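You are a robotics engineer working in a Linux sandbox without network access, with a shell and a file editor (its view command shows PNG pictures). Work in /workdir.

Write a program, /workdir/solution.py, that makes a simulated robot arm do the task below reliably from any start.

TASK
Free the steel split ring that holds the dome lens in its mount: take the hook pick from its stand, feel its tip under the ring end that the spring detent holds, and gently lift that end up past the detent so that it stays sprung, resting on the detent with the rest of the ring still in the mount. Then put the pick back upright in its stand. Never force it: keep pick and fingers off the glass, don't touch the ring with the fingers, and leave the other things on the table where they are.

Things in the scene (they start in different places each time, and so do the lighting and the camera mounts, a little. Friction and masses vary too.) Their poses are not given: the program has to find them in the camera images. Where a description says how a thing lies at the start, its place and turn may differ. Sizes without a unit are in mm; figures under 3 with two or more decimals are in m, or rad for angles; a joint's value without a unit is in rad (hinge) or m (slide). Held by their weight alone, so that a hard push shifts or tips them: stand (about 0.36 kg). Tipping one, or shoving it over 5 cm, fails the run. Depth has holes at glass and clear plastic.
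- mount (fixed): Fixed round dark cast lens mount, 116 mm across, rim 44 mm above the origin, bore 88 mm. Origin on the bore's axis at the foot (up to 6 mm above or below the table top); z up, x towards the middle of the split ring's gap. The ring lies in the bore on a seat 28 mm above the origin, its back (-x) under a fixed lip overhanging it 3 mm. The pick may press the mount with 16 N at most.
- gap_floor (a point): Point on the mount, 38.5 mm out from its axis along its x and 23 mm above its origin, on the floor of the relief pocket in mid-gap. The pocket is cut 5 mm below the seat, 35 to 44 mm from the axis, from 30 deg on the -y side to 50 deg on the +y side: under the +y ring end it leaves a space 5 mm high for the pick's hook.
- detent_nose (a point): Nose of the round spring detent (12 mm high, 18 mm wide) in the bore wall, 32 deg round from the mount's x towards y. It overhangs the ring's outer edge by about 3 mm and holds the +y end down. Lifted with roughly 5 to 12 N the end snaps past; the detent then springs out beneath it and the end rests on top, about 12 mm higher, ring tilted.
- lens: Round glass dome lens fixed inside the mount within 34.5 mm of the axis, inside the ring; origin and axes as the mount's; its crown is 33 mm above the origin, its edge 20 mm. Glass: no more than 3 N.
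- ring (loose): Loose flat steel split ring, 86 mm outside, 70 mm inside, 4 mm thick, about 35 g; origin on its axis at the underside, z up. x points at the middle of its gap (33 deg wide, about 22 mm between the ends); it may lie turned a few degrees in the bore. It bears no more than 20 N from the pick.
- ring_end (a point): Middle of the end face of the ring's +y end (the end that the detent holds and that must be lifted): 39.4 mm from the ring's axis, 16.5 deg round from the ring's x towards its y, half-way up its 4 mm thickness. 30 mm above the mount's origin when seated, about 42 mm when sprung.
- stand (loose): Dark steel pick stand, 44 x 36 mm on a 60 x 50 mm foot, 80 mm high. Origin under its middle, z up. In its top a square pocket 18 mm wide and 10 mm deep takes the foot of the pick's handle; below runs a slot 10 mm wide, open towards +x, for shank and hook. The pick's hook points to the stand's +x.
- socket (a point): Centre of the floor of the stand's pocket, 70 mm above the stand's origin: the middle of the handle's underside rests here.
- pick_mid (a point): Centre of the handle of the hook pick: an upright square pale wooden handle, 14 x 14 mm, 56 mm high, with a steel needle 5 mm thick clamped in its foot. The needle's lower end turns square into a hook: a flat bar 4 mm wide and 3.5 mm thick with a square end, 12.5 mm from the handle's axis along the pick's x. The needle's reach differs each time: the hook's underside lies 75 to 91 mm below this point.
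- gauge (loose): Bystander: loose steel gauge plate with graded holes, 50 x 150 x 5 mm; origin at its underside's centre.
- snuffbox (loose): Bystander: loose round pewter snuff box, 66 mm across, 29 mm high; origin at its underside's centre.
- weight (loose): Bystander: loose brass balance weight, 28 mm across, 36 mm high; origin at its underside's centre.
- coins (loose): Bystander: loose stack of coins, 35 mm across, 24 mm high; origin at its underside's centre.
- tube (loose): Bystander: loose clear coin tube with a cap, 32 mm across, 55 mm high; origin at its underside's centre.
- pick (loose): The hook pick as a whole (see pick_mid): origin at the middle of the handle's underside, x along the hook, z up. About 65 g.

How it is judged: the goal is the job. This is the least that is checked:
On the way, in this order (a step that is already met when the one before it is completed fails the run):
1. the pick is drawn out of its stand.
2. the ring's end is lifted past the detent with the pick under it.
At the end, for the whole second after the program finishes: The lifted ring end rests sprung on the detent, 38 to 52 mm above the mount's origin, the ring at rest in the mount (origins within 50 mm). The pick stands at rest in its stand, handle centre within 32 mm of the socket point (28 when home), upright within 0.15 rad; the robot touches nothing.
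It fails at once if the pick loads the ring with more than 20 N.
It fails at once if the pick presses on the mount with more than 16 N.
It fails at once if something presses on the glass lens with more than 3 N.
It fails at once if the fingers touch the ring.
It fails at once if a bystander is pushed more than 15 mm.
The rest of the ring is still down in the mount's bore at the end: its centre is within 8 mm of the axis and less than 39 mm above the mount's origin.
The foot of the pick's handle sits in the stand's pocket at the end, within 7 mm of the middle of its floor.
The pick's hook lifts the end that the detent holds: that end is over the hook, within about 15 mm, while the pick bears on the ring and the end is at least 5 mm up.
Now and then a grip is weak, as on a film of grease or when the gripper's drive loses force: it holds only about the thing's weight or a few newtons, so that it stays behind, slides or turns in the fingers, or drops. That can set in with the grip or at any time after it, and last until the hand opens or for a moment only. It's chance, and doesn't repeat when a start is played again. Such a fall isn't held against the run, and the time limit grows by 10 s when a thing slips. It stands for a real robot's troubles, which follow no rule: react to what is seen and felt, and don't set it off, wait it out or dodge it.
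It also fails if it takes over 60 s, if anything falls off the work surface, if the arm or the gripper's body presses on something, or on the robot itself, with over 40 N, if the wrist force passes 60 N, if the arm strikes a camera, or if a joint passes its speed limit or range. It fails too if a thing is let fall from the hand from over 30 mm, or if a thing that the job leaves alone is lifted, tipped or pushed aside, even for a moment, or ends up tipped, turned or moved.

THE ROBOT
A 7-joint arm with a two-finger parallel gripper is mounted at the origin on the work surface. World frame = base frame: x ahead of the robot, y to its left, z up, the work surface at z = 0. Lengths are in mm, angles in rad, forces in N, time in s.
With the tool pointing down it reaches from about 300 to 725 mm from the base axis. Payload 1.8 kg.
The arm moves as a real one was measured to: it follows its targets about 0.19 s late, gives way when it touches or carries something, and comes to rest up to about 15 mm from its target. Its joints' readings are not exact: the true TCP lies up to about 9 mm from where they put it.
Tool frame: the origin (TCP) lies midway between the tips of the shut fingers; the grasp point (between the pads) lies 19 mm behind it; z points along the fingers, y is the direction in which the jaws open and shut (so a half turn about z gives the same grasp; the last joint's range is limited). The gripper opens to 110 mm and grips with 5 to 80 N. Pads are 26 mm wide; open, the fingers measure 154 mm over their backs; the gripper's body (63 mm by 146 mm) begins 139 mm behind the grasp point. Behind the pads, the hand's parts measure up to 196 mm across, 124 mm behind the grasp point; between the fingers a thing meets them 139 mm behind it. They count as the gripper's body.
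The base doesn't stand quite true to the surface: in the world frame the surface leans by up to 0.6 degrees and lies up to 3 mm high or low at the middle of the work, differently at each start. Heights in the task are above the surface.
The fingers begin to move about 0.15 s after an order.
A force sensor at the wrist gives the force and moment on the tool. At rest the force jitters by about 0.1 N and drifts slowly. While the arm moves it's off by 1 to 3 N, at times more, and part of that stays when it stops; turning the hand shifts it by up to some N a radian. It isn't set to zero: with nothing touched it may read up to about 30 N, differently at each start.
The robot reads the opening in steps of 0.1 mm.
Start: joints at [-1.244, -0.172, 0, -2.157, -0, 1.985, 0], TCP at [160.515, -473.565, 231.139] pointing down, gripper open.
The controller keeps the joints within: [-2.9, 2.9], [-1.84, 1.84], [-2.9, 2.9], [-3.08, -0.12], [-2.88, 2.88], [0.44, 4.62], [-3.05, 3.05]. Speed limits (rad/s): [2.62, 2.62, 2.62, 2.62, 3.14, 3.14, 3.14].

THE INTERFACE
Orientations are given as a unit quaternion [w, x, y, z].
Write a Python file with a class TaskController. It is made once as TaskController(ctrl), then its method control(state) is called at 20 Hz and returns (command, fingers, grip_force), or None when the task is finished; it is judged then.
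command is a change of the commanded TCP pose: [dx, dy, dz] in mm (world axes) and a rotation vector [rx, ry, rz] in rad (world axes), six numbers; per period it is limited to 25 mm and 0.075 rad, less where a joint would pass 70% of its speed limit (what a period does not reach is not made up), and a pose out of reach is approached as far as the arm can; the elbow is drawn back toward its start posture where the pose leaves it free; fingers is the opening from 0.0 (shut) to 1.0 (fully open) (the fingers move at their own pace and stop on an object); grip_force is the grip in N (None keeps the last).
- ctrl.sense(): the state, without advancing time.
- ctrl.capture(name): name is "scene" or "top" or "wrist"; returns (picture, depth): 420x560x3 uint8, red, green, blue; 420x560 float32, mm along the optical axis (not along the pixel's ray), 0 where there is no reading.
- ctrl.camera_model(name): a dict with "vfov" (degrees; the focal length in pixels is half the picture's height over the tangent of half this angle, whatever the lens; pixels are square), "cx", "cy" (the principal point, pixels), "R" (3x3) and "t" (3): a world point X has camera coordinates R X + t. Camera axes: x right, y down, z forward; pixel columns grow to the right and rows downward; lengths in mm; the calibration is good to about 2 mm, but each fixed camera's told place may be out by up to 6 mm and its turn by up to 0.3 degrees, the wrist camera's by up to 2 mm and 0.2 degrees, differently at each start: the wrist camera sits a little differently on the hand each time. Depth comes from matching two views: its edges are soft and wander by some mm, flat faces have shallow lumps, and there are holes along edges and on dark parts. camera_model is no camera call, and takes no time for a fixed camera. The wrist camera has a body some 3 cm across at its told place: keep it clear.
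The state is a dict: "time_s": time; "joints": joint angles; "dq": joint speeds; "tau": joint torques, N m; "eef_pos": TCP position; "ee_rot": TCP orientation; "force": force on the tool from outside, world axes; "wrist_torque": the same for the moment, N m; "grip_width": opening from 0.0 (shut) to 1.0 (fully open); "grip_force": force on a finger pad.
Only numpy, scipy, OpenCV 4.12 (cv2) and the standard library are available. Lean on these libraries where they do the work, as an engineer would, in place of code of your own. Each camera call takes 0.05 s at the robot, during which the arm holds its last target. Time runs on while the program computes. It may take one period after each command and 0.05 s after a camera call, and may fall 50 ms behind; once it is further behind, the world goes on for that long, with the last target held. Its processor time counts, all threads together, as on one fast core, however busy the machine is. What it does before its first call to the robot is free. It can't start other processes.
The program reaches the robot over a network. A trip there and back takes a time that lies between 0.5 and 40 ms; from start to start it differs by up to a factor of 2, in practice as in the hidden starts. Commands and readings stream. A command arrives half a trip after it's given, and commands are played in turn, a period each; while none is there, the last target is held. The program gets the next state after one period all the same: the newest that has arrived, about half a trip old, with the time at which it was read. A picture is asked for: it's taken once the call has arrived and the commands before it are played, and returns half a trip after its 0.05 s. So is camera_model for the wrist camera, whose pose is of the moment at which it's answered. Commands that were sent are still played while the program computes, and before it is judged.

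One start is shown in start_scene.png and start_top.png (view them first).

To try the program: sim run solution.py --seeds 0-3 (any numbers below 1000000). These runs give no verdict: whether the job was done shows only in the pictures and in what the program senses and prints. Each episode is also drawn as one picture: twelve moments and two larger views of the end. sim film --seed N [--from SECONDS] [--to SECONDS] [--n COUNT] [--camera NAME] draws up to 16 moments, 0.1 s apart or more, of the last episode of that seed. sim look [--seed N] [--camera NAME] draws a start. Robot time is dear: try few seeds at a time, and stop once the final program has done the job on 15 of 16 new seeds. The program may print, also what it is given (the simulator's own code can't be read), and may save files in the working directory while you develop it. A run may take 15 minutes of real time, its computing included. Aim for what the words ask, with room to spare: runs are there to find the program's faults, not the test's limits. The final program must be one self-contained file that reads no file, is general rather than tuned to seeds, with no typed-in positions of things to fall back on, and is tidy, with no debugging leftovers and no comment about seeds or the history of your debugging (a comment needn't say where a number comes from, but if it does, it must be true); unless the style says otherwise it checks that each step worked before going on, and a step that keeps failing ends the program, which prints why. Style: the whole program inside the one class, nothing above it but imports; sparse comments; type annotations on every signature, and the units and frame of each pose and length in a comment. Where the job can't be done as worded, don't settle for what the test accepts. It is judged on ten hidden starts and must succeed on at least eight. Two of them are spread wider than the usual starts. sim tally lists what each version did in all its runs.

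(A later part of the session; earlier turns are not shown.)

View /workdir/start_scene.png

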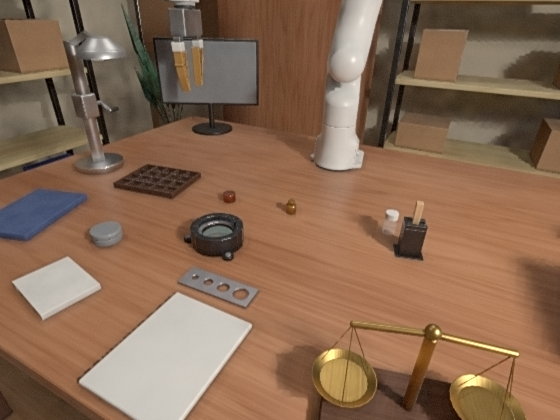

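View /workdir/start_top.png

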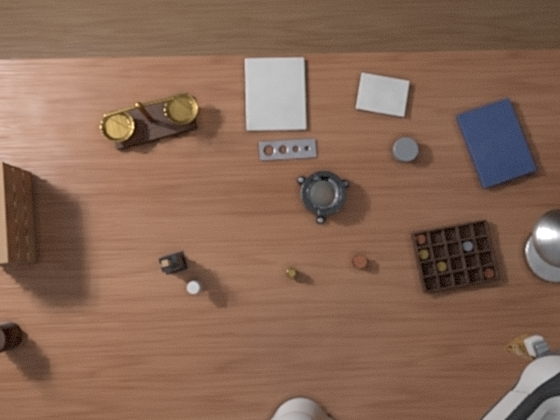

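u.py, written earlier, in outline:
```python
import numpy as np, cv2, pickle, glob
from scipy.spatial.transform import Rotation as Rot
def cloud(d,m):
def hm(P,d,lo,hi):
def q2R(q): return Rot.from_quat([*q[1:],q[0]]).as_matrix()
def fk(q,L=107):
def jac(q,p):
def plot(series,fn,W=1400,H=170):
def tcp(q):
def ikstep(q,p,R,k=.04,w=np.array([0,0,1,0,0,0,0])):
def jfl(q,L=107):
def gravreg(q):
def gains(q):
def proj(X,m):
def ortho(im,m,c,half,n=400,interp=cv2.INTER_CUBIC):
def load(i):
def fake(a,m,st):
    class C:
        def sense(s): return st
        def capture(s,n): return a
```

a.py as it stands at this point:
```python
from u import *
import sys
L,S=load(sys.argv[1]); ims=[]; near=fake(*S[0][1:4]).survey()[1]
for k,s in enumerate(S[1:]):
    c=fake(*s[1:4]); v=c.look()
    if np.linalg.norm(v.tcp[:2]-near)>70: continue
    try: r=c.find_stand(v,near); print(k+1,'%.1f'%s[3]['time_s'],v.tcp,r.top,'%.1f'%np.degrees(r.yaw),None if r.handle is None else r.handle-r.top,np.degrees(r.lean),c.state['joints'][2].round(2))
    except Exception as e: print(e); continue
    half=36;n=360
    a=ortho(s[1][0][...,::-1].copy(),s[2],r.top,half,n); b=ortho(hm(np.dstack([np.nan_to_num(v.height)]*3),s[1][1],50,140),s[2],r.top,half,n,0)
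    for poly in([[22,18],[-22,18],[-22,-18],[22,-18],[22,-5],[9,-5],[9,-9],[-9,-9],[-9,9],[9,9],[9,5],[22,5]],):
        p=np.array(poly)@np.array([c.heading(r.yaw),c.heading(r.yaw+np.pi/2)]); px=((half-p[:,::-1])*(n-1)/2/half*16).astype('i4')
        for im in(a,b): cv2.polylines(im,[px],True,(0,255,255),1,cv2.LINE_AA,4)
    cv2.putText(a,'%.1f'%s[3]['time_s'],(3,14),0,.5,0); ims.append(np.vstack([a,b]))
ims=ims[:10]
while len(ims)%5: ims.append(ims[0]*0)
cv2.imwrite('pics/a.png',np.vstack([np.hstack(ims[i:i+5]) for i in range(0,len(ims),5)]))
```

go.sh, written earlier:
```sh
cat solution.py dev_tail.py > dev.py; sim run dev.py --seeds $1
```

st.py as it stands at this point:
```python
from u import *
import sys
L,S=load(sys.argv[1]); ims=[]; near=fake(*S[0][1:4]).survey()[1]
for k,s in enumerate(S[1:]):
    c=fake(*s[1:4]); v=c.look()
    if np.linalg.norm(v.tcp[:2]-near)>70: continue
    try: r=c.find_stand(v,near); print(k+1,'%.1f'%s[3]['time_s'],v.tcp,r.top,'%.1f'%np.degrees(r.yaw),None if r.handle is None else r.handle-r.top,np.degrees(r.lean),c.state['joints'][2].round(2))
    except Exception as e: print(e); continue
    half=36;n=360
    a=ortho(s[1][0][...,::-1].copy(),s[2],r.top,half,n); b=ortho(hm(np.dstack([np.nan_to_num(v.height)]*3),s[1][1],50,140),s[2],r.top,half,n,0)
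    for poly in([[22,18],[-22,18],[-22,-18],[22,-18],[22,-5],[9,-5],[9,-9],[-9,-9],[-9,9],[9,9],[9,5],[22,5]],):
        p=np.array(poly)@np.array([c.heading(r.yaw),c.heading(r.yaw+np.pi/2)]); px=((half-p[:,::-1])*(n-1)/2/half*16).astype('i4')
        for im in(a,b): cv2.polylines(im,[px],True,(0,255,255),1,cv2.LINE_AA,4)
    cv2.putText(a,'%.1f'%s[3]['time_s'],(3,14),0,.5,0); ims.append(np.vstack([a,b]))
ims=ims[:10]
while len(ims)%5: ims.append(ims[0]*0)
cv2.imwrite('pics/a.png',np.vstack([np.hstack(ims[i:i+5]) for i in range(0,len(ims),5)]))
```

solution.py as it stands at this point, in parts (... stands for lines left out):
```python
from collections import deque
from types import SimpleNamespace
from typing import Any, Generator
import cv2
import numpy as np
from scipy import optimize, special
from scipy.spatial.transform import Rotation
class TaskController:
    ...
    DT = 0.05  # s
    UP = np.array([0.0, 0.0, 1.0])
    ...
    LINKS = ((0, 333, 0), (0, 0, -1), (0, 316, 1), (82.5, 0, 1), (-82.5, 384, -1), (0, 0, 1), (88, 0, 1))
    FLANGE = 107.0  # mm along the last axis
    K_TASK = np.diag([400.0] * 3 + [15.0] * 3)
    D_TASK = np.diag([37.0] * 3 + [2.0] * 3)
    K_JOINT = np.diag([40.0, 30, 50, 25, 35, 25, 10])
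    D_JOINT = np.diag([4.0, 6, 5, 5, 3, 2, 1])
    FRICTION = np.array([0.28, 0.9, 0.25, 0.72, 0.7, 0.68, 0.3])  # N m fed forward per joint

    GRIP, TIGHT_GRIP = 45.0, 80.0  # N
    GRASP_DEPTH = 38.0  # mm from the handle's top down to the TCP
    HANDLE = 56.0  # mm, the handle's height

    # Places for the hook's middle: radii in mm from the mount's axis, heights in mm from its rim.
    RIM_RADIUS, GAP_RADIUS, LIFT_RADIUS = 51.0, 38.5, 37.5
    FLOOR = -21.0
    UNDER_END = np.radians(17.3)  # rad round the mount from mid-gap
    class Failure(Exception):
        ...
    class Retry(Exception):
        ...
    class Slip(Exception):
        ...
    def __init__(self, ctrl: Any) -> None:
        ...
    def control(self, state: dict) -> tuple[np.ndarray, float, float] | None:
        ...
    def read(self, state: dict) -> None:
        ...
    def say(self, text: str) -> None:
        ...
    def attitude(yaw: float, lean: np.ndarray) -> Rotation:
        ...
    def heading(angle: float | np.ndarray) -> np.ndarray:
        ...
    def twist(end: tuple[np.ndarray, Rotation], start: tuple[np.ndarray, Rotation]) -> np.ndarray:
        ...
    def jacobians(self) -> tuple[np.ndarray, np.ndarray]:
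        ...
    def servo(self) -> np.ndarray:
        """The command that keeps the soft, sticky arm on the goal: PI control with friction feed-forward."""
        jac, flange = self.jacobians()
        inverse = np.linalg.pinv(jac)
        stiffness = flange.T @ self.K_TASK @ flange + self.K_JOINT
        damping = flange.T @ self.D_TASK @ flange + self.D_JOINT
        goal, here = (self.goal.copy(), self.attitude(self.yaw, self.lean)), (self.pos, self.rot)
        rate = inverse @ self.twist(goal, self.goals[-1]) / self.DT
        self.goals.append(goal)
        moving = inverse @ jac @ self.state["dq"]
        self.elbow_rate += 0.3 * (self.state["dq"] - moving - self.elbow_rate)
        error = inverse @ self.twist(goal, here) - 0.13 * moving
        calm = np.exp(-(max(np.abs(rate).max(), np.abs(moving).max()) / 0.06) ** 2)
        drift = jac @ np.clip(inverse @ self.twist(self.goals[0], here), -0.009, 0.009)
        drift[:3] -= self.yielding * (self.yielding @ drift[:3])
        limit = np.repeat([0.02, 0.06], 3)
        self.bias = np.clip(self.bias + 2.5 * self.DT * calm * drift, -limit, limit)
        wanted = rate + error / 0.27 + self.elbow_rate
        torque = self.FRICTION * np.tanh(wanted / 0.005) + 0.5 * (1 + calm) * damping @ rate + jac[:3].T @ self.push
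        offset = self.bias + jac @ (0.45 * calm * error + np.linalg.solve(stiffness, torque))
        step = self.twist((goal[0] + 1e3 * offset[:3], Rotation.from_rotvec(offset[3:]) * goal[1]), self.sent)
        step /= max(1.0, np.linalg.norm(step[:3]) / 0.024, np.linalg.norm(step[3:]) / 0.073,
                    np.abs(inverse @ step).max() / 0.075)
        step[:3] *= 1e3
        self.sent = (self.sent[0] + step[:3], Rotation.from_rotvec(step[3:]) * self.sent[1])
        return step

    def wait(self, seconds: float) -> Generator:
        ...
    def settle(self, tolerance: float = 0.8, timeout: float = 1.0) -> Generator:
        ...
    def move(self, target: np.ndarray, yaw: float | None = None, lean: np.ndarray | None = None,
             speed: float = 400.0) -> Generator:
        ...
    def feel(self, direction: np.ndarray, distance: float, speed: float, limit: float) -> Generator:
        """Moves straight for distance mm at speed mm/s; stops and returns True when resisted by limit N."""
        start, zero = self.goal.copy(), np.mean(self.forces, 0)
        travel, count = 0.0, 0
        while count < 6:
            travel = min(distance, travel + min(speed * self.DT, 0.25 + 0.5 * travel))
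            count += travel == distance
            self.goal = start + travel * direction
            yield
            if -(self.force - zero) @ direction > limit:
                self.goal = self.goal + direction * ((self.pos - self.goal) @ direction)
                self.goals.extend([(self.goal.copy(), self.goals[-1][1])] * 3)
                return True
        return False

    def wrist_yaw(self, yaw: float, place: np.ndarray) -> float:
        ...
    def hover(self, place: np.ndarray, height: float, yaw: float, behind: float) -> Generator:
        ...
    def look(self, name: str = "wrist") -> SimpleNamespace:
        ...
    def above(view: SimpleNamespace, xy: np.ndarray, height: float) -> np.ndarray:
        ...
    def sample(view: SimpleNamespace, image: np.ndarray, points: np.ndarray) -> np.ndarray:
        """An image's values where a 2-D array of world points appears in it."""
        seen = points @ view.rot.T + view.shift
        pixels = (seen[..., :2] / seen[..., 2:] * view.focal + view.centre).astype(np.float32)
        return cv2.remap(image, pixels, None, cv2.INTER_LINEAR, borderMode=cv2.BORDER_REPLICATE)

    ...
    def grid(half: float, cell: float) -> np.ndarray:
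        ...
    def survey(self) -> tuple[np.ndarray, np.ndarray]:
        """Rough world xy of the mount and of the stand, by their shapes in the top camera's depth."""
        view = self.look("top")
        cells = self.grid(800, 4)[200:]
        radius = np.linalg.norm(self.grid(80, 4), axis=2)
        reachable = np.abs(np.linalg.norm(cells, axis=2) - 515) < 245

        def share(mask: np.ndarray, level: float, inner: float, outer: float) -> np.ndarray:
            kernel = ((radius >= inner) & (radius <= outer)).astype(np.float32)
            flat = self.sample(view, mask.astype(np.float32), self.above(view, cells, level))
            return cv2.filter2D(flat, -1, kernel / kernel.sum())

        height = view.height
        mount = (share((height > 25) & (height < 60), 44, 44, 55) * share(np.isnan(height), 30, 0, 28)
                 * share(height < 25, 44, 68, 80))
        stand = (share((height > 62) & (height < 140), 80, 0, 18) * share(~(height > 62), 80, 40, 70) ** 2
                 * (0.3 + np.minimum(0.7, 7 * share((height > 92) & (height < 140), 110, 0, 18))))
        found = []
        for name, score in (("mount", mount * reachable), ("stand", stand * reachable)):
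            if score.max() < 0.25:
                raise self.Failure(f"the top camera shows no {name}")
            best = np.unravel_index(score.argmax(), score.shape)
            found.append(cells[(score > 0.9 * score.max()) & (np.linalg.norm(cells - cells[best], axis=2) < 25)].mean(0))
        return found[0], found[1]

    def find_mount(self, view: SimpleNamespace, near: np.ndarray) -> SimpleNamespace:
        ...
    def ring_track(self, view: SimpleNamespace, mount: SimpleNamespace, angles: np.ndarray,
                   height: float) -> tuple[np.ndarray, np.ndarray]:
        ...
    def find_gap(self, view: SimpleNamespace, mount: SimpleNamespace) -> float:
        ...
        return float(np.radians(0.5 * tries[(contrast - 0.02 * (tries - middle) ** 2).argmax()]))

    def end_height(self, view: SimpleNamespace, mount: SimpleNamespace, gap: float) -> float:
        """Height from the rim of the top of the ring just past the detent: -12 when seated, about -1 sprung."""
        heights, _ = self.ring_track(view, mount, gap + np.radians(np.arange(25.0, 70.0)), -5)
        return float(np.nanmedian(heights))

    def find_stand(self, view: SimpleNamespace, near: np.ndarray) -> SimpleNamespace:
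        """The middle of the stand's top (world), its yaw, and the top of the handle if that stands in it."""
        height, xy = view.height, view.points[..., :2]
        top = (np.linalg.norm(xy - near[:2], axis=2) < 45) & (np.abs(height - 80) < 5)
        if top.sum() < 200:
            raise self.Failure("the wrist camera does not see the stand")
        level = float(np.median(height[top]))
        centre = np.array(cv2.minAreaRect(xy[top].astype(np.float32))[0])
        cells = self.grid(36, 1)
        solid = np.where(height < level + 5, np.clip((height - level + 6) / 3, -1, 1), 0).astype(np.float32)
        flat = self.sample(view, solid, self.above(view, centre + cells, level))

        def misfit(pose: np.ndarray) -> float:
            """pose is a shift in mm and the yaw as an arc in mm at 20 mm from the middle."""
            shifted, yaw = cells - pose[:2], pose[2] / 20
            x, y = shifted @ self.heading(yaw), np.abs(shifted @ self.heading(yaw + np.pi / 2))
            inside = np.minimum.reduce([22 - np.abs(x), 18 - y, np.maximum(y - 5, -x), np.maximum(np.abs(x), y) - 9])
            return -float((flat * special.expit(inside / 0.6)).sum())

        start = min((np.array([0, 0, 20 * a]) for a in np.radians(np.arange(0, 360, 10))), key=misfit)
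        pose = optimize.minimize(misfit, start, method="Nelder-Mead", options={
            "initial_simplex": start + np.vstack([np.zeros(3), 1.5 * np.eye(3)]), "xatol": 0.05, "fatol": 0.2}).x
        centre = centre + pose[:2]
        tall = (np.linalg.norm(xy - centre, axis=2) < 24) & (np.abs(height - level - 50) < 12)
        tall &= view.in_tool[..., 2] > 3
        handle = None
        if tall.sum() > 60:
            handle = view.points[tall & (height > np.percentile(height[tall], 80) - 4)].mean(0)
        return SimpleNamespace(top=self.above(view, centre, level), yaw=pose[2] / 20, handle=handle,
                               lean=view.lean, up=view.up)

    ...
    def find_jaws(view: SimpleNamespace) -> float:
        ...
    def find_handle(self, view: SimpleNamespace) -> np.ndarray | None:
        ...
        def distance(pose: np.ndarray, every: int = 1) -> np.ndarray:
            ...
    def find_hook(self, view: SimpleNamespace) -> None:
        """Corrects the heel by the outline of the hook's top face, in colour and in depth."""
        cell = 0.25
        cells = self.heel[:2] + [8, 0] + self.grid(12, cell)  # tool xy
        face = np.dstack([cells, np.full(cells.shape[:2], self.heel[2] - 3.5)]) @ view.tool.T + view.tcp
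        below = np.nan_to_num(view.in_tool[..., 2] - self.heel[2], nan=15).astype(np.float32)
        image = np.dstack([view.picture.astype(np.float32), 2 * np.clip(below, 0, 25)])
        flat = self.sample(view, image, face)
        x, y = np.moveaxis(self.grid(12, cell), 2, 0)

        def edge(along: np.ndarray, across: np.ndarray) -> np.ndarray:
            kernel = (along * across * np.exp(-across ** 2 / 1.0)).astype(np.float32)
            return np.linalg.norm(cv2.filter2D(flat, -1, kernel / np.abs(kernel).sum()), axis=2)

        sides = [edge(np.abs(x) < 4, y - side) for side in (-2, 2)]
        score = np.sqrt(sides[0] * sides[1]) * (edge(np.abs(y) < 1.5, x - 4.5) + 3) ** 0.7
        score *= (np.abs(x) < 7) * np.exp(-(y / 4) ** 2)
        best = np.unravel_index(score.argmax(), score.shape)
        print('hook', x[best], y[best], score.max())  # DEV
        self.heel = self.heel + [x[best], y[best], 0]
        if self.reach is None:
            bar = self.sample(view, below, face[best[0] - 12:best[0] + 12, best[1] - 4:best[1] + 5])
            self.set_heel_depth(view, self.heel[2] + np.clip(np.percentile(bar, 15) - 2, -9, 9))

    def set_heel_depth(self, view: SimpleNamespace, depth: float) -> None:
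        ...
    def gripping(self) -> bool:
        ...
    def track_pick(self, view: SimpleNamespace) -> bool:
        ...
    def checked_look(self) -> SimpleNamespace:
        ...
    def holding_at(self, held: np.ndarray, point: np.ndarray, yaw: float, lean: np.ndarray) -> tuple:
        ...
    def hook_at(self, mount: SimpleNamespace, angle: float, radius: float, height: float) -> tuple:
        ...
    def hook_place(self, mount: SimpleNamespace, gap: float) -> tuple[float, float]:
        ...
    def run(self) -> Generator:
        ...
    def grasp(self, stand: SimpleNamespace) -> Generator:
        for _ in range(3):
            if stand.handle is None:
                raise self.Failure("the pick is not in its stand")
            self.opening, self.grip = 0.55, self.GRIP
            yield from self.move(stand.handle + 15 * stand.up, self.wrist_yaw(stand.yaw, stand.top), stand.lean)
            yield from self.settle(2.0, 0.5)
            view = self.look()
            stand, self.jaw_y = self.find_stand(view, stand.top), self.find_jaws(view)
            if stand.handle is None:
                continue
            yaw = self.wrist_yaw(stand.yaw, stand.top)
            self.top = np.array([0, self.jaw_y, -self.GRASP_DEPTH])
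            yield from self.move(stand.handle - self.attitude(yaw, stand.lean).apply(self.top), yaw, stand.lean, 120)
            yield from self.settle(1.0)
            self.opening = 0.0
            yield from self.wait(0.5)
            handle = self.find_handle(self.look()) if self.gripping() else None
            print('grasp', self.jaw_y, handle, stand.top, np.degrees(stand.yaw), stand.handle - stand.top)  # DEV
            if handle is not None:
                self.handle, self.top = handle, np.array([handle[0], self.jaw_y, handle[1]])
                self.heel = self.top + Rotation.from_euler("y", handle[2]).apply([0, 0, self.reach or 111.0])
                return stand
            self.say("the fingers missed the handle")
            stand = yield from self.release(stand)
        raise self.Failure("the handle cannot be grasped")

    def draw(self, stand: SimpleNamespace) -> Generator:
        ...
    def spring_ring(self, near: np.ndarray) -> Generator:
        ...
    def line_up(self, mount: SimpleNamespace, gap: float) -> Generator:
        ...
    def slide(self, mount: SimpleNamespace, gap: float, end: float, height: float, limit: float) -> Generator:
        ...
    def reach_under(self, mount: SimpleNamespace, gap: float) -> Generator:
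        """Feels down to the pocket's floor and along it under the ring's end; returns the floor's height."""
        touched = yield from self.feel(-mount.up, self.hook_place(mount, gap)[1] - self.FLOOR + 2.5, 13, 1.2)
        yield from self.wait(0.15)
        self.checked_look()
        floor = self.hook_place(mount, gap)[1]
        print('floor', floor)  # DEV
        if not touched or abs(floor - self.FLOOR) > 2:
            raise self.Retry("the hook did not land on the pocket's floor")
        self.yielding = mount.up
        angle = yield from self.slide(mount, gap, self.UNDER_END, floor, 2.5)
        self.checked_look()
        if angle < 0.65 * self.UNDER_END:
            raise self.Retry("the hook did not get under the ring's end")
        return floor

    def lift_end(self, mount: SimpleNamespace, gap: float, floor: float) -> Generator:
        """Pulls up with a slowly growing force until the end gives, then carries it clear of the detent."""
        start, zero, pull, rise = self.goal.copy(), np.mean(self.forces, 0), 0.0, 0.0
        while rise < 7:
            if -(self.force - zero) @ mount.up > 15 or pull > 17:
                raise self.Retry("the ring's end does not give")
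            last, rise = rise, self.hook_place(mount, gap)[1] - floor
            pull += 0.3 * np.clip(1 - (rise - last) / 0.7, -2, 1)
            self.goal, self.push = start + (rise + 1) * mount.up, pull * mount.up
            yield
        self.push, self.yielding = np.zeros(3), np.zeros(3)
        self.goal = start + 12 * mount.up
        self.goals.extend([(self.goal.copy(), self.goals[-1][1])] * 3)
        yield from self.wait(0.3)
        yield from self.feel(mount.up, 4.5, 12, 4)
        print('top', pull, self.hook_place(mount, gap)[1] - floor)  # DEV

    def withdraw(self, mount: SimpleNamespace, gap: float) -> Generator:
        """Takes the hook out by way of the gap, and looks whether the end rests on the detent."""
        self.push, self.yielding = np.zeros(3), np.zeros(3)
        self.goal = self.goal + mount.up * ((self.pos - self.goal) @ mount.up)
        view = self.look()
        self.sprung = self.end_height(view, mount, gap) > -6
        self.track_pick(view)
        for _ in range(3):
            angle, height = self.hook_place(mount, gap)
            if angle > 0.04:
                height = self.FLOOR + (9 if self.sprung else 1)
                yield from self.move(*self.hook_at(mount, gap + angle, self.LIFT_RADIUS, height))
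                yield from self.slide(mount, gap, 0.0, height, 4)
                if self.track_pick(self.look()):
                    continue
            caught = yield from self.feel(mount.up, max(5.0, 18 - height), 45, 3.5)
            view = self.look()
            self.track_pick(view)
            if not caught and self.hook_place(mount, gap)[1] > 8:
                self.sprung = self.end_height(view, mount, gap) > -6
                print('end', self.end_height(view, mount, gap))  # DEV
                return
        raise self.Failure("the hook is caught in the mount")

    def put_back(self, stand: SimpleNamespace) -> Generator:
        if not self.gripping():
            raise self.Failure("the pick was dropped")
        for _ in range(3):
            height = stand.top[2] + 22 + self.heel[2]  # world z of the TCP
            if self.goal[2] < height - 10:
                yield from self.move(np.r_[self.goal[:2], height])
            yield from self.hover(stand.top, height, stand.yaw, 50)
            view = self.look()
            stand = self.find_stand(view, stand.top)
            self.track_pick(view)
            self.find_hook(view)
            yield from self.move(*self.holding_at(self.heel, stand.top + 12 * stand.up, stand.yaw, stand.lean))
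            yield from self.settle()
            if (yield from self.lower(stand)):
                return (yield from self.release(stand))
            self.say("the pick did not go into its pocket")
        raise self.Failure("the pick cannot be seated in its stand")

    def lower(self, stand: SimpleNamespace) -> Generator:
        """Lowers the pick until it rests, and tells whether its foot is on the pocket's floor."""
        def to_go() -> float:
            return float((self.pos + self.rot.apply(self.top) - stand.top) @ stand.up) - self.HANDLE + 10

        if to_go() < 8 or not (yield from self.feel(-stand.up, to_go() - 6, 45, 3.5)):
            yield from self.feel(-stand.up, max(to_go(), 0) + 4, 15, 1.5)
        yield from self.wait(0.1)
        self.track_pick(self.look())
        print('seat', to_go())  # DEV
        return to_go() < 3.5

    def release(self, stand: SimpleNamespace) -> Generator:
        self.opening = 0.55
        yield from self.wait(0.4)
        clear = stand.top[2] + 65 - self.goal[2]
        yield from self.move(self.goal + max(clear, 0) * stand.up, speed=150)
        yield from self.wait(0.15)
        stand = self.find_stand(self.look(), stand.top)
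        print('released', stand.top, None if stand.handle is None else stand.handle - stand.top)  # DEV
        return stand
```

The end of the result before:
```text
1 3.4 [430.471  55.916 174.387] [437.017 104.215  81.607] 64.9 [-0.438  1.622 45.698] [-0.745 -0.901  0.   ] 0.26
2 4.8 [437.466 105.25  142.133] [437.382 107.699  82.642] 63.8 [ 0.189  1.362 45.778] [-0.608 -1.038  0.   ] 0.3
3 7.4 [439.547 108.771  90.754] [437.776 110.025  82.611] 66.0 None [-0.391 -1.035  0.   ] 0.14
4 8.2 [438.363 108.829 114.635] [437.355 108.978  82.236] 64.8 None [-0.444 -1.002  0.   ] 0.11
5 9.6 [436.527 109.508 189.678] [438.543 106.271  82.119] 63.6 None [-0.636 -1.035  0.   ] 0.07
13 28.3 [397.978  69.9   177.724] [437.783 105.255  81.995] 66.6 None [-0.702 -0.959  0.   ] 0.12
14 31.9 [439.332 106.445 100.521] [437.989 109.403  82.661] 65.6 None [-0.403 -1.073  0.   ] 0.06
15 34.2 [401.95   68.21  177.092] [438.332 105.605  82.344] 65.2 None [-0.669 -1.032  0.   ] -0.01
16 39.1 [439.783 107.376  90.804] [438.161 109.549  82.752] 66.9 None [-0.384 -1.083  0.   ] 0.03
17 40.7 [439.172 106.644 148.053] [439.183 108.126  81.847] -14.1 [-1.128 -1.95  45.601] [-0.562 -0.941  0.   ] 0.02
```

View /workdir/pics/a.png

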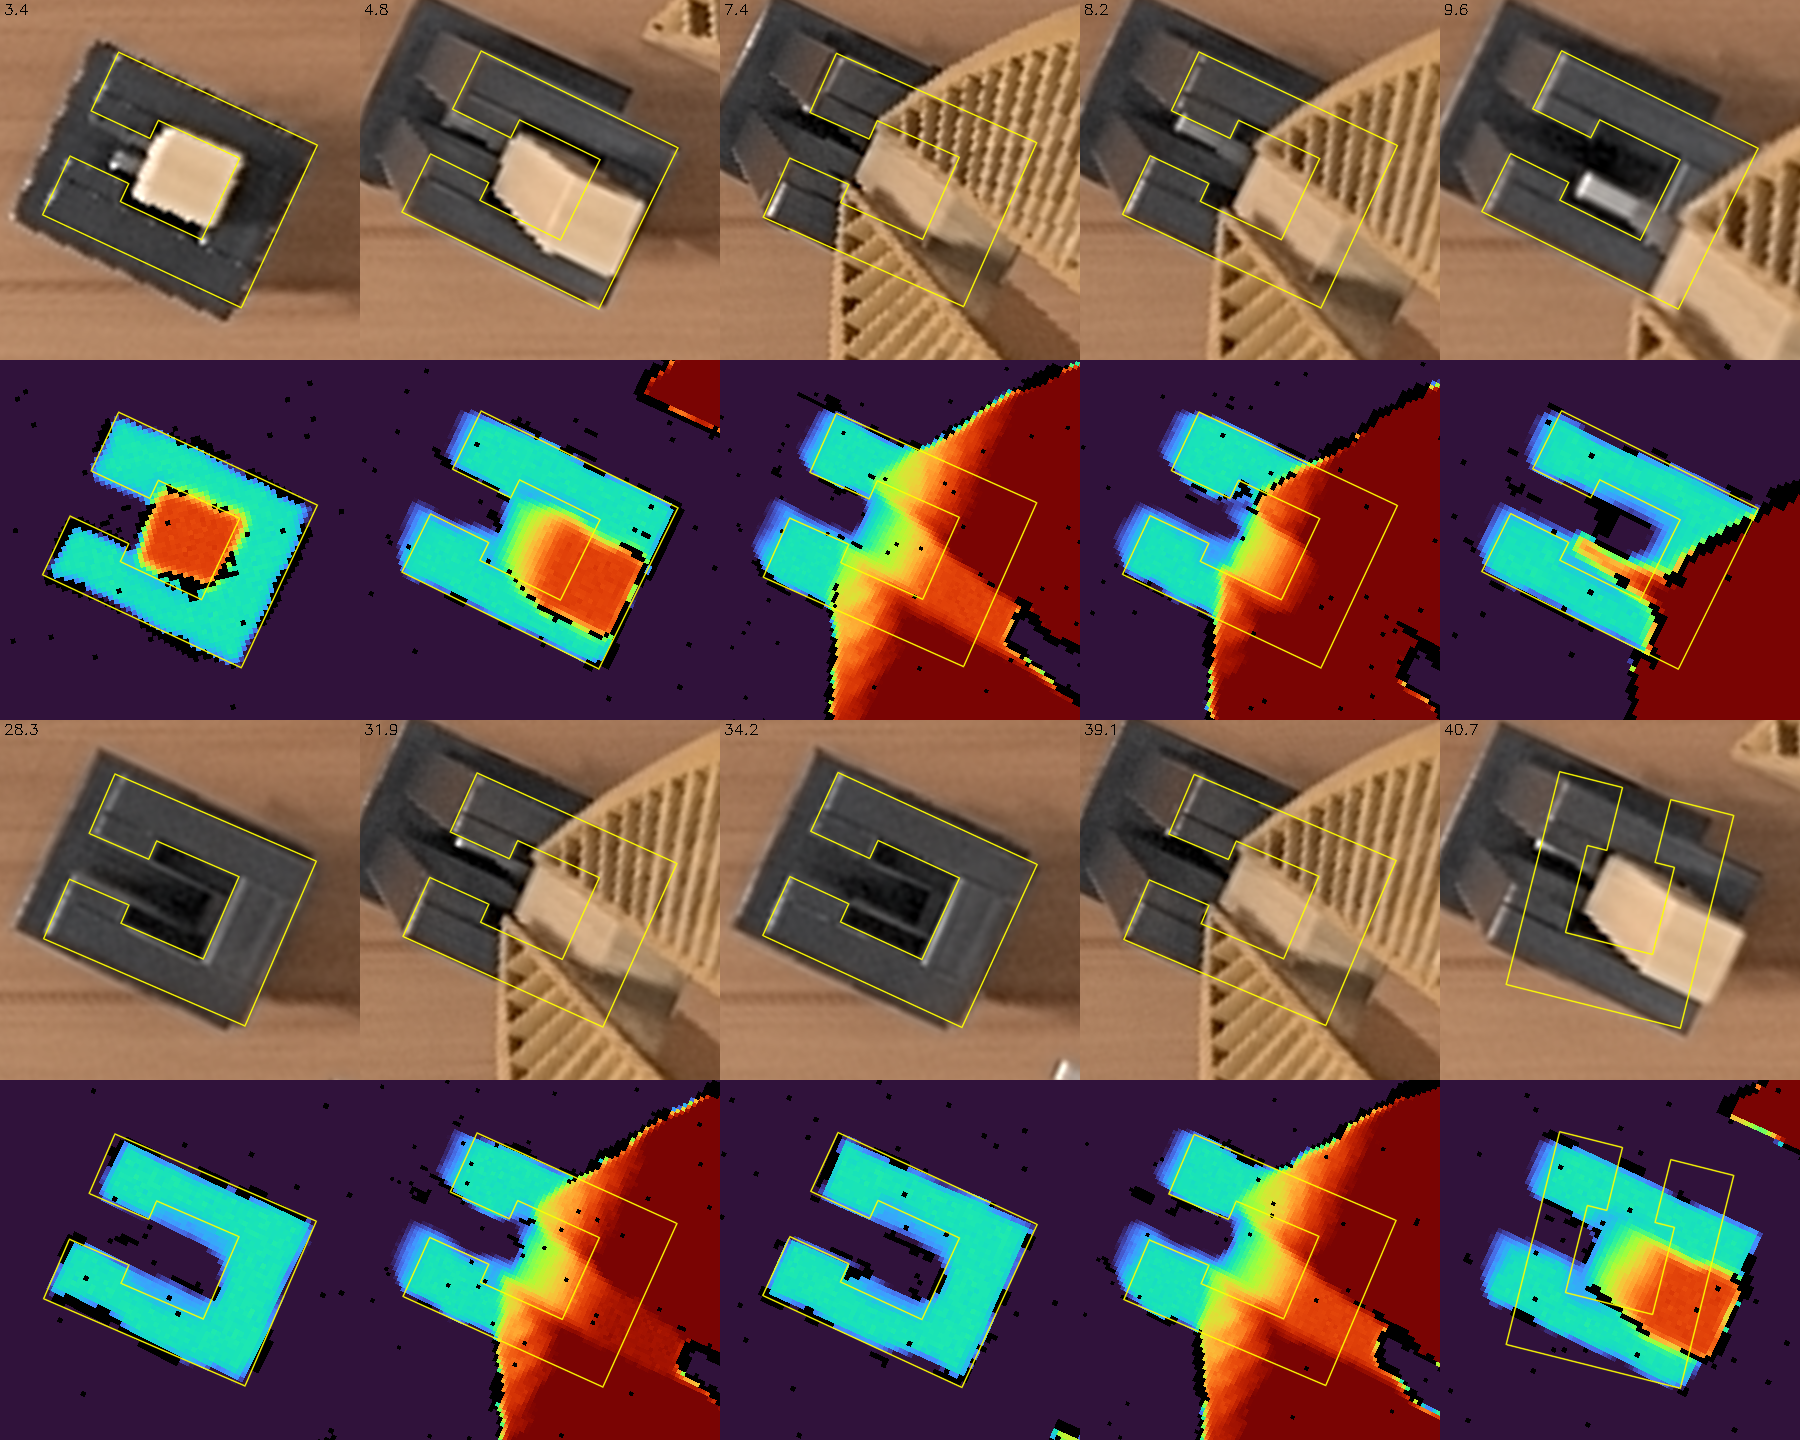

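```bash
cd /workdir; python3 - <<'E'
s=open('/workdir/solution.py').read()
def rep(x,y):
    global s
    assert x in s,x; s=s.replace(x,y)
rep('''        stand = (share((height > 62) & (height < 140), 80, 0, 18) * share(~(height > 62), 80, 40, 70) ** 2
                 * (0.3 + np.minimum(0.7, 7 * share((height > 92) & (height < 140), 110, 0, 18))))
''','''        stand = (share((height > 62) & (height < 140), 80, 0, 16) * share(~(height > 62), 80, 26, 34) ** 2
                 * share(~(height > 62), 80, 34, 60) ** 2
                 * np.minimum(1, 8 * share((height > 92) & (height < 140), 110, 0, 18)))
''')
rep("            best = np.unravel_index(score.argmax(), score.shape)\n            found","            best = np.unravel_index(score.argmax(), score.shape)\n            print(name, score.max(), (dict(mount=mount, stand=stand)[name] * (np.linalg.norm(cells - cells[best], axis=2) > 60)).max())  # DEV\n            found")
rep("def find_stand(self, view: SimpleNamespace, near: np.ndarray)","def find_stand(self, view: SimpleNamespace, near: np.ndarray, yaw: float | None = None)")
rep('''        centre = np.array(cv2.minAreaRect(xy[top].astype(np.float32))[0])
''','''        centre = np.array(cv2.minAreaRect(xy[top].astype(np.float32))[0]) if yaw is None else near[:2]
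''')
rep('''            shifted, yaw = cells - pose[:2], pose[2] / 20
            x, y = shifted @ self.heading(yaw), np.abs(shifted @ self.heading(yaw + np.pi / 2))
''','''            shifted, turn = cells - pose[:2], pose[2] / 20
            x, y = shifted @ self.heading(turn), np.abs(shifted @ self.heading(turn + np.pi / 2))
''')
rep('''        start = min((np.array([0, 0, 20 * a]) for a in np.radians(np.arange(0, 360, 10))), key=misfit)
''','''        turns = np.radians(np.arange(0, 360, 10)) if yaw is None else [yaw]
        start = min((np.array([0, 0, 20 * turn]) for turn in turns), key=misfit)
''')
rep('''        centre = centre + pose[:2]
''','''        centre, yaw = centre + pose[:2], pose[2] / 20
        # Where the slotted face shows, it blurs the top's outline but is itself well measured.
        x, y = (xy - centre) @ self.heading(yaw), np.abs((xy - centre) @ self.heading(yaw + np.pi / 2))
        face = (np.abs(x - 22) < 5) & (np.abs(y - 11.5) < 4) & (np.abs(height - 45) < 22)
        if face.sum() > 40 and (view.eye @ view.tool.T + view.tcp)[:2] @ self.heading(yaw) > centre @ self.heading(yaw) + 55:
            print('face', face.sum(), np.median(x[face]) - 22)  # DEV
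            centre = centre + (np.median(x[face]) - 22) * self.heading(yaw)
''')
rep("yaw=pose[2] / 20, handle","yaw=yaw, handle")
rep("self.find_stand(view, stand.top)","self.find_stand(view, stand.top, stand.yaw)")
rep("self.find_stand(self.look(), stand.top)","self.find_stand(self.look(), stand.top, stand.yaw)")
open('/workdir/solution.py','w').write(s)
E
cat > sv.py <<'E'
from u import *
import sys
for f in sorted(glob.glob('d/g*')):
    o=pickle.load(open(f,'rb')); print(fake(*o['top'],o['st']).survey())
for f in sorted(glob.glob('d/r*')):
    L,S=load(f[3:-3]); print(f,fake(*S[0][1:4]).survey())
E
python3 sv.py
sed -i 's/r=c.find_stand(v,near);/r=c.find_stand(v,near) if k==0 else c.find_stand(v,r.top,r.yaw);/' st.py; python3 st.py 4;  python3 st.py 58; python3 st.py 17
```

```text
mount 0.94135123 0.047459006
stand 0.94079405 0.15389292
(array([ 578., -146.]), array([596.5, 260.5]))
mount 0.9728566 0.04139354
stand 0.7988307 0.47833613
(array([490.857, 180.   ]), array([474.,  54.]))
mount 0.9883257 0.03521066
stand 0.9235344 0.15534721
(array([630., -98.]), array([433.6, 108.8]))
mount 0.97397584 0.043757696
stand 0.8251553 0.3525303
(array([400., 200.]), array([ 409.6, -123.2]))
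mount 0.9728566 0.04139354
stand 0.7988307 0.47833613
d/r17.pk (array([490.857, 180.   ]), array([474.,  54.]))
mount 0.9883257 0.03521066
stand 0.9235344 0.15534721
d/r4.pk (array([630., -98.]), array([433.6, 108.8]))
mount 0.97397584 0.043757696
stand 0.8251553 0.3525303
d/r53.pk (array([400., 200.]), array([ 409.6, -123.2]))
mount 0.94135123 0.047459006
stand 0.94079405 0.15389292
d/r58.pk (array([ 578., -146.]), array([596.5, 260.5]))
mount 0.9883257 0.03521066
stand 0.9235344 0.15534721
1 3.4 [430.471  55.916 174.387] [437.017 104.215  81.607] 64.9 [-0.438  1.622 45.698] [-0.745 -0.901  0.   ] 0.26
face 99 -0.6899717921389481
2 4.8 [437.466 105.25  142.133] [437.087 107.078  82.643] 63.8 [ 0.484  1.983 45.777] [-0.608 -1.038  0.   ] 0.3
face 168 -0.80045366880017
3 7.4 [439.547 108.771  90.754] [437.431 109.335  82.609] 65.8 None [-0.391 -1.035  0.   ] 0.14
face 127 -0.667232206349123
4 8.2 [438.363 108.829 114.635] [437.082 108.393  82.235] 64.6 None [-0.444 -1.002  0.   ] 0.11
face 65 -0.5316997535832009
5 9.6 [436.527 109.508 189.678] [438.293 105.776  82.12 ] 63.6 None [-0.636 -1.035  0.   ] 0.07
13 28.3 [397.978  69.9   177.724] [437.779 105.28   81.995] 66.7 None [-0.702 -0.959  0.   ] 0.12
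face 166 -0.49601282986959205
14 31.9 [439.332 106.445 100.521] [437.788 108.987  82.661] 65.6 None [-0.403 -1.073  0.   ] 0.06
15 34.2 [401.95   68.21  177.092] [438.343 105.64   82.344] 65.3 None [-0.669 -1.032  0.   ] -0.01
face 180 -0.5133870882215668
16 39.1 [439.783 107.376  90.804] [438.013 109.115  82.752] 67.0 None [-0.384 -1.083  0.   ] 0.03
face 92 -0.8494509278252735
17 40.7 [439.172 106.644 148.053] [437.389 106.947  81.829] 64.3 [ 0.666 -0.771 45.619] [-0.562 -0.941  0.   ] 0.02
mount 0.94135123 0.047459006
stand 0.94079405 0.15389292
1 4.2 [601.376 207.766 173.624] [601.056 261.234  89.124] 102.2 [-0.981 -0.986 45.837] [-0.658 -1.069  0.   ] 0.39
face 112 -0.9560842785333357
2 6.0 [599.548 260.272 149.686] [601.052 261.756  89.712] 103.3 [-0.915  0.676 45.73 ] [-0.469 -1.052  0.   ] 0.2
face 176 -1.226990879363136
3 8.0 [601.35  262.182  97.178] [599.777 262.866  89.643] 101.7 None [-0.395 -0.988  0.   ] 0.09
face 174 -0.18948744534915818
4 8.7 [601.144 261.974  97.102] [599.826 263.275  89.528] 103.7 None [-0.399 -0.971  0.   ] 0.07
face 81 -0.779711852190907
5 10.3 [599.342 262.916 197.452] [600.353 259.463  89.14 ] 101.5 None [-0.568 -0.943  0.   ] 0.05
mount 0.9728566 0.04139354
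stand 0.7988307 0.47833613
1 3.5 [463.852   3.235 174.012] [482.961  39.967  83.218] 86.3 [ 0.872  1.672 45.999] [-1.318 -0.102  0.   ] 0.25
face 106 -0.6113991854817691
2 4.9 [483.743  41.63  143.137] [484.156  41.97   84.24 ] 84.1 [ 0.665  2.049 45.728] [-1.105 -0.251  0.   ] 0.22
face 174 -0.8802092259429273
3 7.1 [485.622  43.575  91.924] [483.787  43.994  84.239] 84.7 None [-0.967 -0.265  0.   ] 0.11
face 168 -0.8091540222138605
4 7.8 [485.605  43.641  91.963] [483.797  43.815  84.403] 84.6 None [-0.995 -0.268  0.   ] 0.1
face 73 -0.6754784790214039
5 9.5 [484.254  44.496 190.994] [485.099  39.877  84.509] 83.5 None [-1.166 -0.301  0.   ] 0.06
the wrist camera does not see the stand
```

```bash
cd /workdir; cat > a.py <<'E'
from u import *
ims=[]
for f in sorted(glob.glob('d/g*')):
    o=pickle.load(open(f,'rb')); c=fake(*o['top'],o['st']); s=c.survey()[1]; v=c.look('top'); r=[]
    for p in(s,np.array([248,718.])):
        P=c.above(v,p,80); r+=[ortho(v.picture[...,::-1].copy(),o['top'][1],P,60,240),ortho(hm(np.dstack([np.nan_to_num(v.height)]*3),o['top'][0][1],0,140),o['top'][1],P,60,240,0)]
    ims.append(np.hstack(r))
cv2.imwrite('pics/a.png',np.vstack(ims))
E
python3 a.py >/dev/null
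```

View /workdir/pics/a.png

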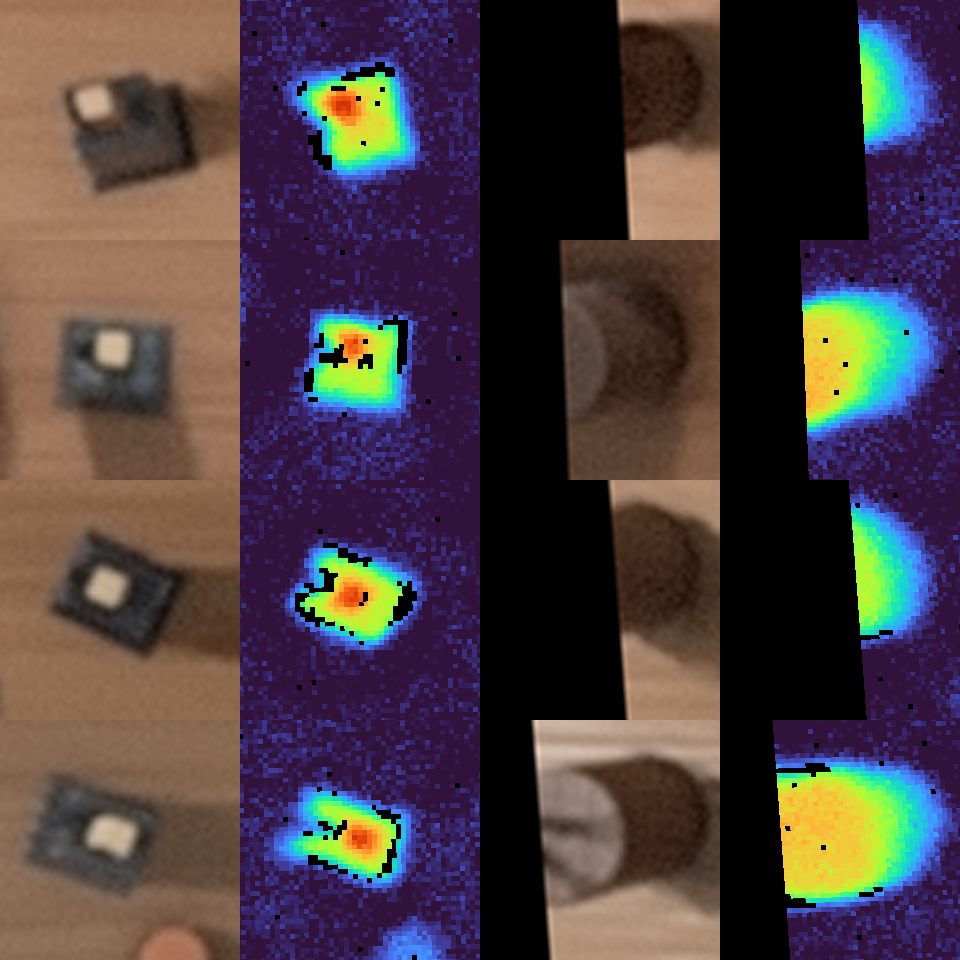

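```bash
cd /workdir; python3 - <<'E'
s=open('/workdir/solution.py').read()
def rep(x,y):
    global s
    assert x in s,x; s=s.replace(x,y)
rep(", borderMode=cv2.BORDER_REPLICATE","")
rep("appears in it.","appears in it; zero outside it.")
rep("share((height > 62) & (height < 140), 80, 0, 16)","share(~((height < 55) | (height > 140)), 80, 0, 16)")
rep("- 515) < 245","- 515) < 235")
rep("calm = np.exp(-(max(np.abs(rate).max(), np.abs(moving).max()) / 0.06) ** 2)",
    "calm = np.exp(-(np.abs(np.array([rate, moving]) * self.UNREST).max()) ** 2)")
rep("\n    GRIP, TIGHT","    UNREST = np.array([16.0] * 6 + [2.5])  # s/rad: the feedback fades out as the joints speed up\n\n    GRIP, TIGHT")
rep("self.bias + 2.5 * self.DT * calm * drift","self.bias + 2.5 * self.DT * (1.0 if self.yielding.any() else calm) * drift")
rep('''        travel, count = 0.0, 0
        while count < 6:
''','''        travel, count, touched = 0.0, 0, False
        self.yielding = direction
        while count < 5 and not touched:
''')
rep('''            if -(self.force - zero) @ direction > limit:
                self.goal = self.goal + direction * ((self.pos - self.goal) @ direction)
                self.goals.extend([(self.goal.copy(), self.goals[-1][1])] * 3)
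                return True
        return False
''','''            touched = bool(-(self.force - zero) @ direction > limit)
        if touched:
            self.restart(self.goal + direction * ((self.pos - self.goal) @ direction))
        self.yielding = np.zeros(3)
        return touched

    def restart(self, goal: np.ndarray) -> None:
        """Sets the TCP's goal without the servo taking the jump for a speed."""
        self.goal = goal
        self.goals.extend([(goal.copy(), self.attitude(self.yaw, self.lean))] * 3)
''')
rep('''        self.goal = start + 12 * mount.up
        self.goals.extend([(self.goal.copy(), self.goals[-1][1])] * 3)
''','''        self.restart(start + 12 * mount.up)
''')
rep("self.goal = self.goal + mount.up * ((self.pos - self.goal) @ mount.up)","self.restart(self.goal + mount.up * ((self.pos - self.goal) @ mount.up))")
rep('''        self.yielding = mount.up
        angle = yield from self.slide(mount, gap, self.UNDER_END, floor, 2.5)
''','''        self.yielding = mount.up
        angle = yield from self.slide(mount, gap, self.UNDER_END, floor, 2.5)
''')
rep('''            yield from self.move(*self.holding_at(self.heel, stand.top + 12 * stand.up, stand.yaw, stand.lean))
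            yield from self.settle()
''','''            entry = stand.top + 12 * stand.up + 2.5 * np.r_[self.heading(stand.yaw), 0]  # off the slot's closed end
            yield from self.move(*self.holding_at(self.heel, entry, stand.yaw, stand.lean))
            yield from self.settle(1.0, 0.7)
''')
a=s.index('    def lower(');b=s.index('    def release(')
s=s[:a]+'''    def foot(self) -> np.ndarray:
        """The middle of the handle's underside, tool frame."""
        return self.top + self.HANDLE * (self.heel - self.top) / np.linalg.norm(self.heel - self.top)

    def lower(self, stand: SimpleNamespace) -> Generator:
        """Lowers the needle down the slot and the foot into the pocket; tells whether the pick is seated."""
        def clearance() -> float:
            return float((self.pos + self.rot.apply(self.foot()) - stand.top) @ stand.up)

        if clearance() > 8 and (yield from self.feel(-stand.up, clearance() - 5, 45, 3.5)) and clearance() > 3:
            return False
        for nudge in ((0, 0), (1.5, 0), (0, 1.5), (0, -1.5), (-1.5, 0)):  # mm along the stand's x and y
            yield from self.wait(0.1)
            view = self.look()
            self.track_pick(view)
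            if clearance() > -3:
                stand = self.find_stand(view, stand.top, stand.yaw)
                spot = stand.top + Rotation.from_euler("z", stand.yaw).apply([*nudge, 3])
                yield from self.move(*self.holding_at(self.foot(), spot, stand.yaw, stand.lean))
                yield from self.settle(0.7, 0.6)
            yield from self.feel(-stand.up, max(clearance() + 13, 3), 15, 1.8)
            self.track_pick(self.look())
            print('seat', clearance() + 10)  # DEV
            if clearance() < -6.5:
                return True
        return False

'''+s[b:]
open('/workdir/solution.py','w').write(s)
E
python3 sv.py | head -12; sh go.sh 3-6
```

```text
mount 0.94135123 0.028873697
stand 0.98770344 0.38965312
(array([ 578., -146.]), array([598.667, 260.444]))
mount 0.9728566 0.038023233
stand 0.98391646 0.6960799
(array([490.857, 180.   ]), array([473.455,  55.636]))
mount 0.9883257 0.024311237
stand 0.9999999 0.3796746
(array([630., -98.]), array([435.111, 111.556]))
mount 0.97397584 0.04225641
stand 0.92261225 0.8075937
(array([400., 200.]), array([ 409.333, -122.222]))
seed 3: ran (42.7 s, 0.29 s of it while the program computed)
  peaks (forces smoothed over 0.04 s; joint_speed as a share of its limit): {'wrist_N': 3.86, 'joint_speed': 0.3}
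  printed:
    mount 0.97397584 0.04225641
    stand 0.92261225 0.8075937
    face 91 -1.3731209433926637
    grasp -1.0573947391018788 [  0.79 -38.22   0.03] [ 414.22 -119.79   81.5 ] 69.5296066407063 [-0.12  2.62 45.34]
      track 6.9 [ 0.02 -0.11 -0.13] 7
    6.9 s: the grip has gone weak: setting it down again
      track 7.7 [ 0.41  0.08 -0.94] 7
    face 148 -0.5372231664976539
      track 10.0 [-0.8  -1.96  0.96] 7
    seat -0.11819745589629704
    face 112 -0.8990341104738349
    released [ 413.4  -118.87   80.53] [ 0.86  0.27 45.48]
    face 100 -1.0163272485737238
    grasp -1.1566087894474748 [ -0.59 -38.61   0.02] [ 414.82 -119.14   81.34] 70.59427654217932 [ 0.75  0.53 45.49]
      track 15.2 [-0.1  -0.05  0.67] 45
      track 16.6 [ 0.12 -0.09 -0.36] 45
      track 18.2 [ 0.2  -0.03 -0.73] 45
    gap 3.799201002598914 5.5 6.903339148160492 0.8219039151522255
    hook -2.5 -0.75 1045.8672
      track 20.9 [ 0.25 -0.17 -0.24] 45
    touch 1.2393318671943898 [ 1.07 -1.3  63.36] [406.65 201.91  49.47]
      track 24.9 [0.21 0.1  0.04] 45
    floor -20.86971481627679
      track 26.5 [ 0.42  0.1  -0.39] 45
    top 3.7949466518727593 16.411767568560283
      track 28.6 [-0.25 -0.01  0.33] 45
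      track 30.6 [ 0.03 -0.09 -0.27] 45
      track 31.8 [ 0.06 -0.04 -0.51] 45
    end -0.5603103637695312
      track 34.4 [-0.32 -0.16 -0.07] 45
    hook -0.25 -0.25 994.9618
      track 37.6 [ 0.51  0.09 -0.77] 45
    face 167 -0.8645952051715184
      track 39.8 [ 0.3  -0.09 -0.7 ] 45
    seat 0.005708828207248828
    face 95 -1.0021884122756006
    released [ 414.5  -119.05   80.66] [ 1.52  1.39 45.35]
    41.4 s: done: the ring is sprung and the pick is home
    id 53
seed 4: ran (34.85 s, 0.33 s of it while the program computed)
  peaks (forces smoothed over 0.04 s; joint_speed as a share of its limit): {'wrist_N': 2.94, 'joint_speed': 0.46}
  printed:
    mount 0.9832469 0.033405527
    stand 0.9967513 0.6914859
    face 95 -1.079453977353058
    grasp -0.91893181437778 [  0.14 -38.58   0.01] [496.82  95.76  85.09] 70.10064091846854 [-0.17  2.98 45.71]
      track 7.5 [-0.43  0.29  0.01] 23
      track 8.9 [-0.28 -0.07 -0.77] 23
      track 10.5 [-0.51  0.04 -0.61] 23
    gap 334.53342725266657 334.5 4.510012483757533 0.9056783869096494
    hook -1.5 -1.0 298.03326
      track 13.7 [-0.66  0.01  0.64] 23
    touch 0.08962441706314285 [ 1.39 -1.45 65.46] [652.72 -17.89  54.55]
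      track 17.6 [-0.29 -0.08  0.96] 23
    floor -21.024241470653127
      track 19.2 [-0.03 -0.1  -0.71] 23
    top 2.8342865015920324 17.332869618548404
      track 21.2 [ 0.39  3.88 -1.18] 45
      track 23.1 [ 0.07  0.   -0.9 ] 80
      track 24.3 [ 0.43 -0.05 -1.3 ] 80
    end -0.22802734375
      track 26.7 [ 0.42 -0.14 -0.84] 80
    hook -1.0 0.0 752.152
      track 30.1 [ 0.19 -0.36 -1.11] 80
    face 141 -0.629824142302116
      track 32.0 [-0.04 -0.24 -1.22] 80
    seat 0.152136524891759
    face 93 -1.3606432954902594
    released [496.15  95.73  84.38] [ 2.01  1.06 45.78]
    33.5 s: done: the ring is sprung and the pick is home
    id 130
seed 5: ran (37.23 s, 0.38 s of it while the program computed)
  peaks (forces smoothed over 0.04 s; joint_speed as a share of its limit): {'wrist_N': 9.88, 'joint_speed': 0.46}
  printed:
    mount 0.97833186 0.049071584
    stand 0.9999999 0.8173319
    face 104 -0.7479666796164146
    grasp -0.5222823789983018 [  0.28 -38.47  -0.  ] [698.03   2.67  84.34] 64.46366873193259 [-0.53  2.24 45.51]
      track 8.5 [-0.08  0.05 -0.57] 45
      track 9.9 [-0.21  0.18  0.11] 45
      track 11.6 [-0.06  0.06 -0.18] 45
    gap 346.3615194784637 349.5 7.85321645317896 0.8891179668369575
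    hook 1.0 0.25 1429.2736
      track 14.8 [-0.26 -0.05  0.17] 45
    touch -1.1175508208845308 [ 0.16 -0.55 76.92] [473.73 164.62  48.47]
      track 18.9 [ 0.12  0.19 -0.6 ] 45
    floor -20.818938254079974
      track 20.5 [ 0.07  0.07 -0.12] 45
    top 3.669685145918938 15.860597649595405
      track 22.8 [-0.13 -0.07 -0.05] 45
      track 24.8 [-0.28  0.09 -0.74] 45
      track 25.9 [-0.17  0.08  0.23] 45
    end -0.8792991638183594
      track 28.4 [-0.69  0.06  1.07] 45
    hook 0.25 0.0 1217.2152
      track 32.1 [-0.06  0.11 -0.25] 45
    face 143 -0.6378059057141421
      track 34.3 [-0.48  0.22  0.5 ] 45
    seat -0.23012956411254315
    face 99 -0.8086941895528987
    released [697.33   1.88  83.35] [ 0.66  0.82 45.62]
    35.9 s: done: the ring is sprung and the pick is home
    id 26
seed 6: ran (37.65 s, 0.35 s of it while the program computed)
  peaks (forces smoothed over 0.04 s; joint_speed as a share of its limit): {'wrist_N': 3.23, 'joint_speed': 0.37}
  printed:
    mount 0.97192836 0.097904295
    stand 0.99654055 0.9106326
    face 88 -0.9910239750936931
    grasp -0.5408629354359675 [ -0.16 -38.61   0.03] [561.53 214.18  88.62] 80.34988770424086 [-0.    2.88 45.52]
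      track 8.5 [ 0.07 -0.14 -0.01] 45
      track 9.8 [-0.09 -0.04  0.41] 45
      track 12.2 [ 0.38  0.1  -0.09] 45
    gap 349.80155871154193 349.0 6.084903530666495 0.9112757782437908
    hook -1.75 0.0 285.9374
      track 15.6 [-0.13  0.15  0.18] 45
    touch -3.08626652445542 [-0.8  -1.11 81.35] [ 569.05 -145.57   50.87]
      track 19.1 [-0.02 -0.06  0.04] 45
    floor -20.85126972939833
      track 20.7 [-0.29  0.11  0.7 ] 45
    top 4.066177098915776 16.22000280866389
      track 23.0 [ 0.49  0.12 -0.93] 45
      track 25.0 [ 0.32  0.12 -0.43] 45
      track 26.1 [-0.14 -0.04 -0.22] 45
    end -0.14655303955078125
      track 28.9 [-0.2   0.13  0.74] 45
    hook -0.25 0.0 425.71072
      track 32.5 [-0.08  0.04  0.12] 45
    face 136 -0.7604187215117122
      track 34.7 [ 0.09  0.04 -0.13] 45
    seat -0.05779816382722558
    face 94 -1.4222212757274946
    released [560.85 213.41  87.97] [ 2.18  2.2  45.51]
    36.4 s: done: the ring is sprung and the pick is home
    id 59
seed 3 drawn, picture: /workdir/pics/film_21_3.png
seed 4 drawn, picture: /workdir/pics/film_21_4.png
seed 5 drawn, picture: /workdir/pics/film_21_5.png
seed 6 drawn, picture: /workdir/pics/film_21_6.png
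4 run
```

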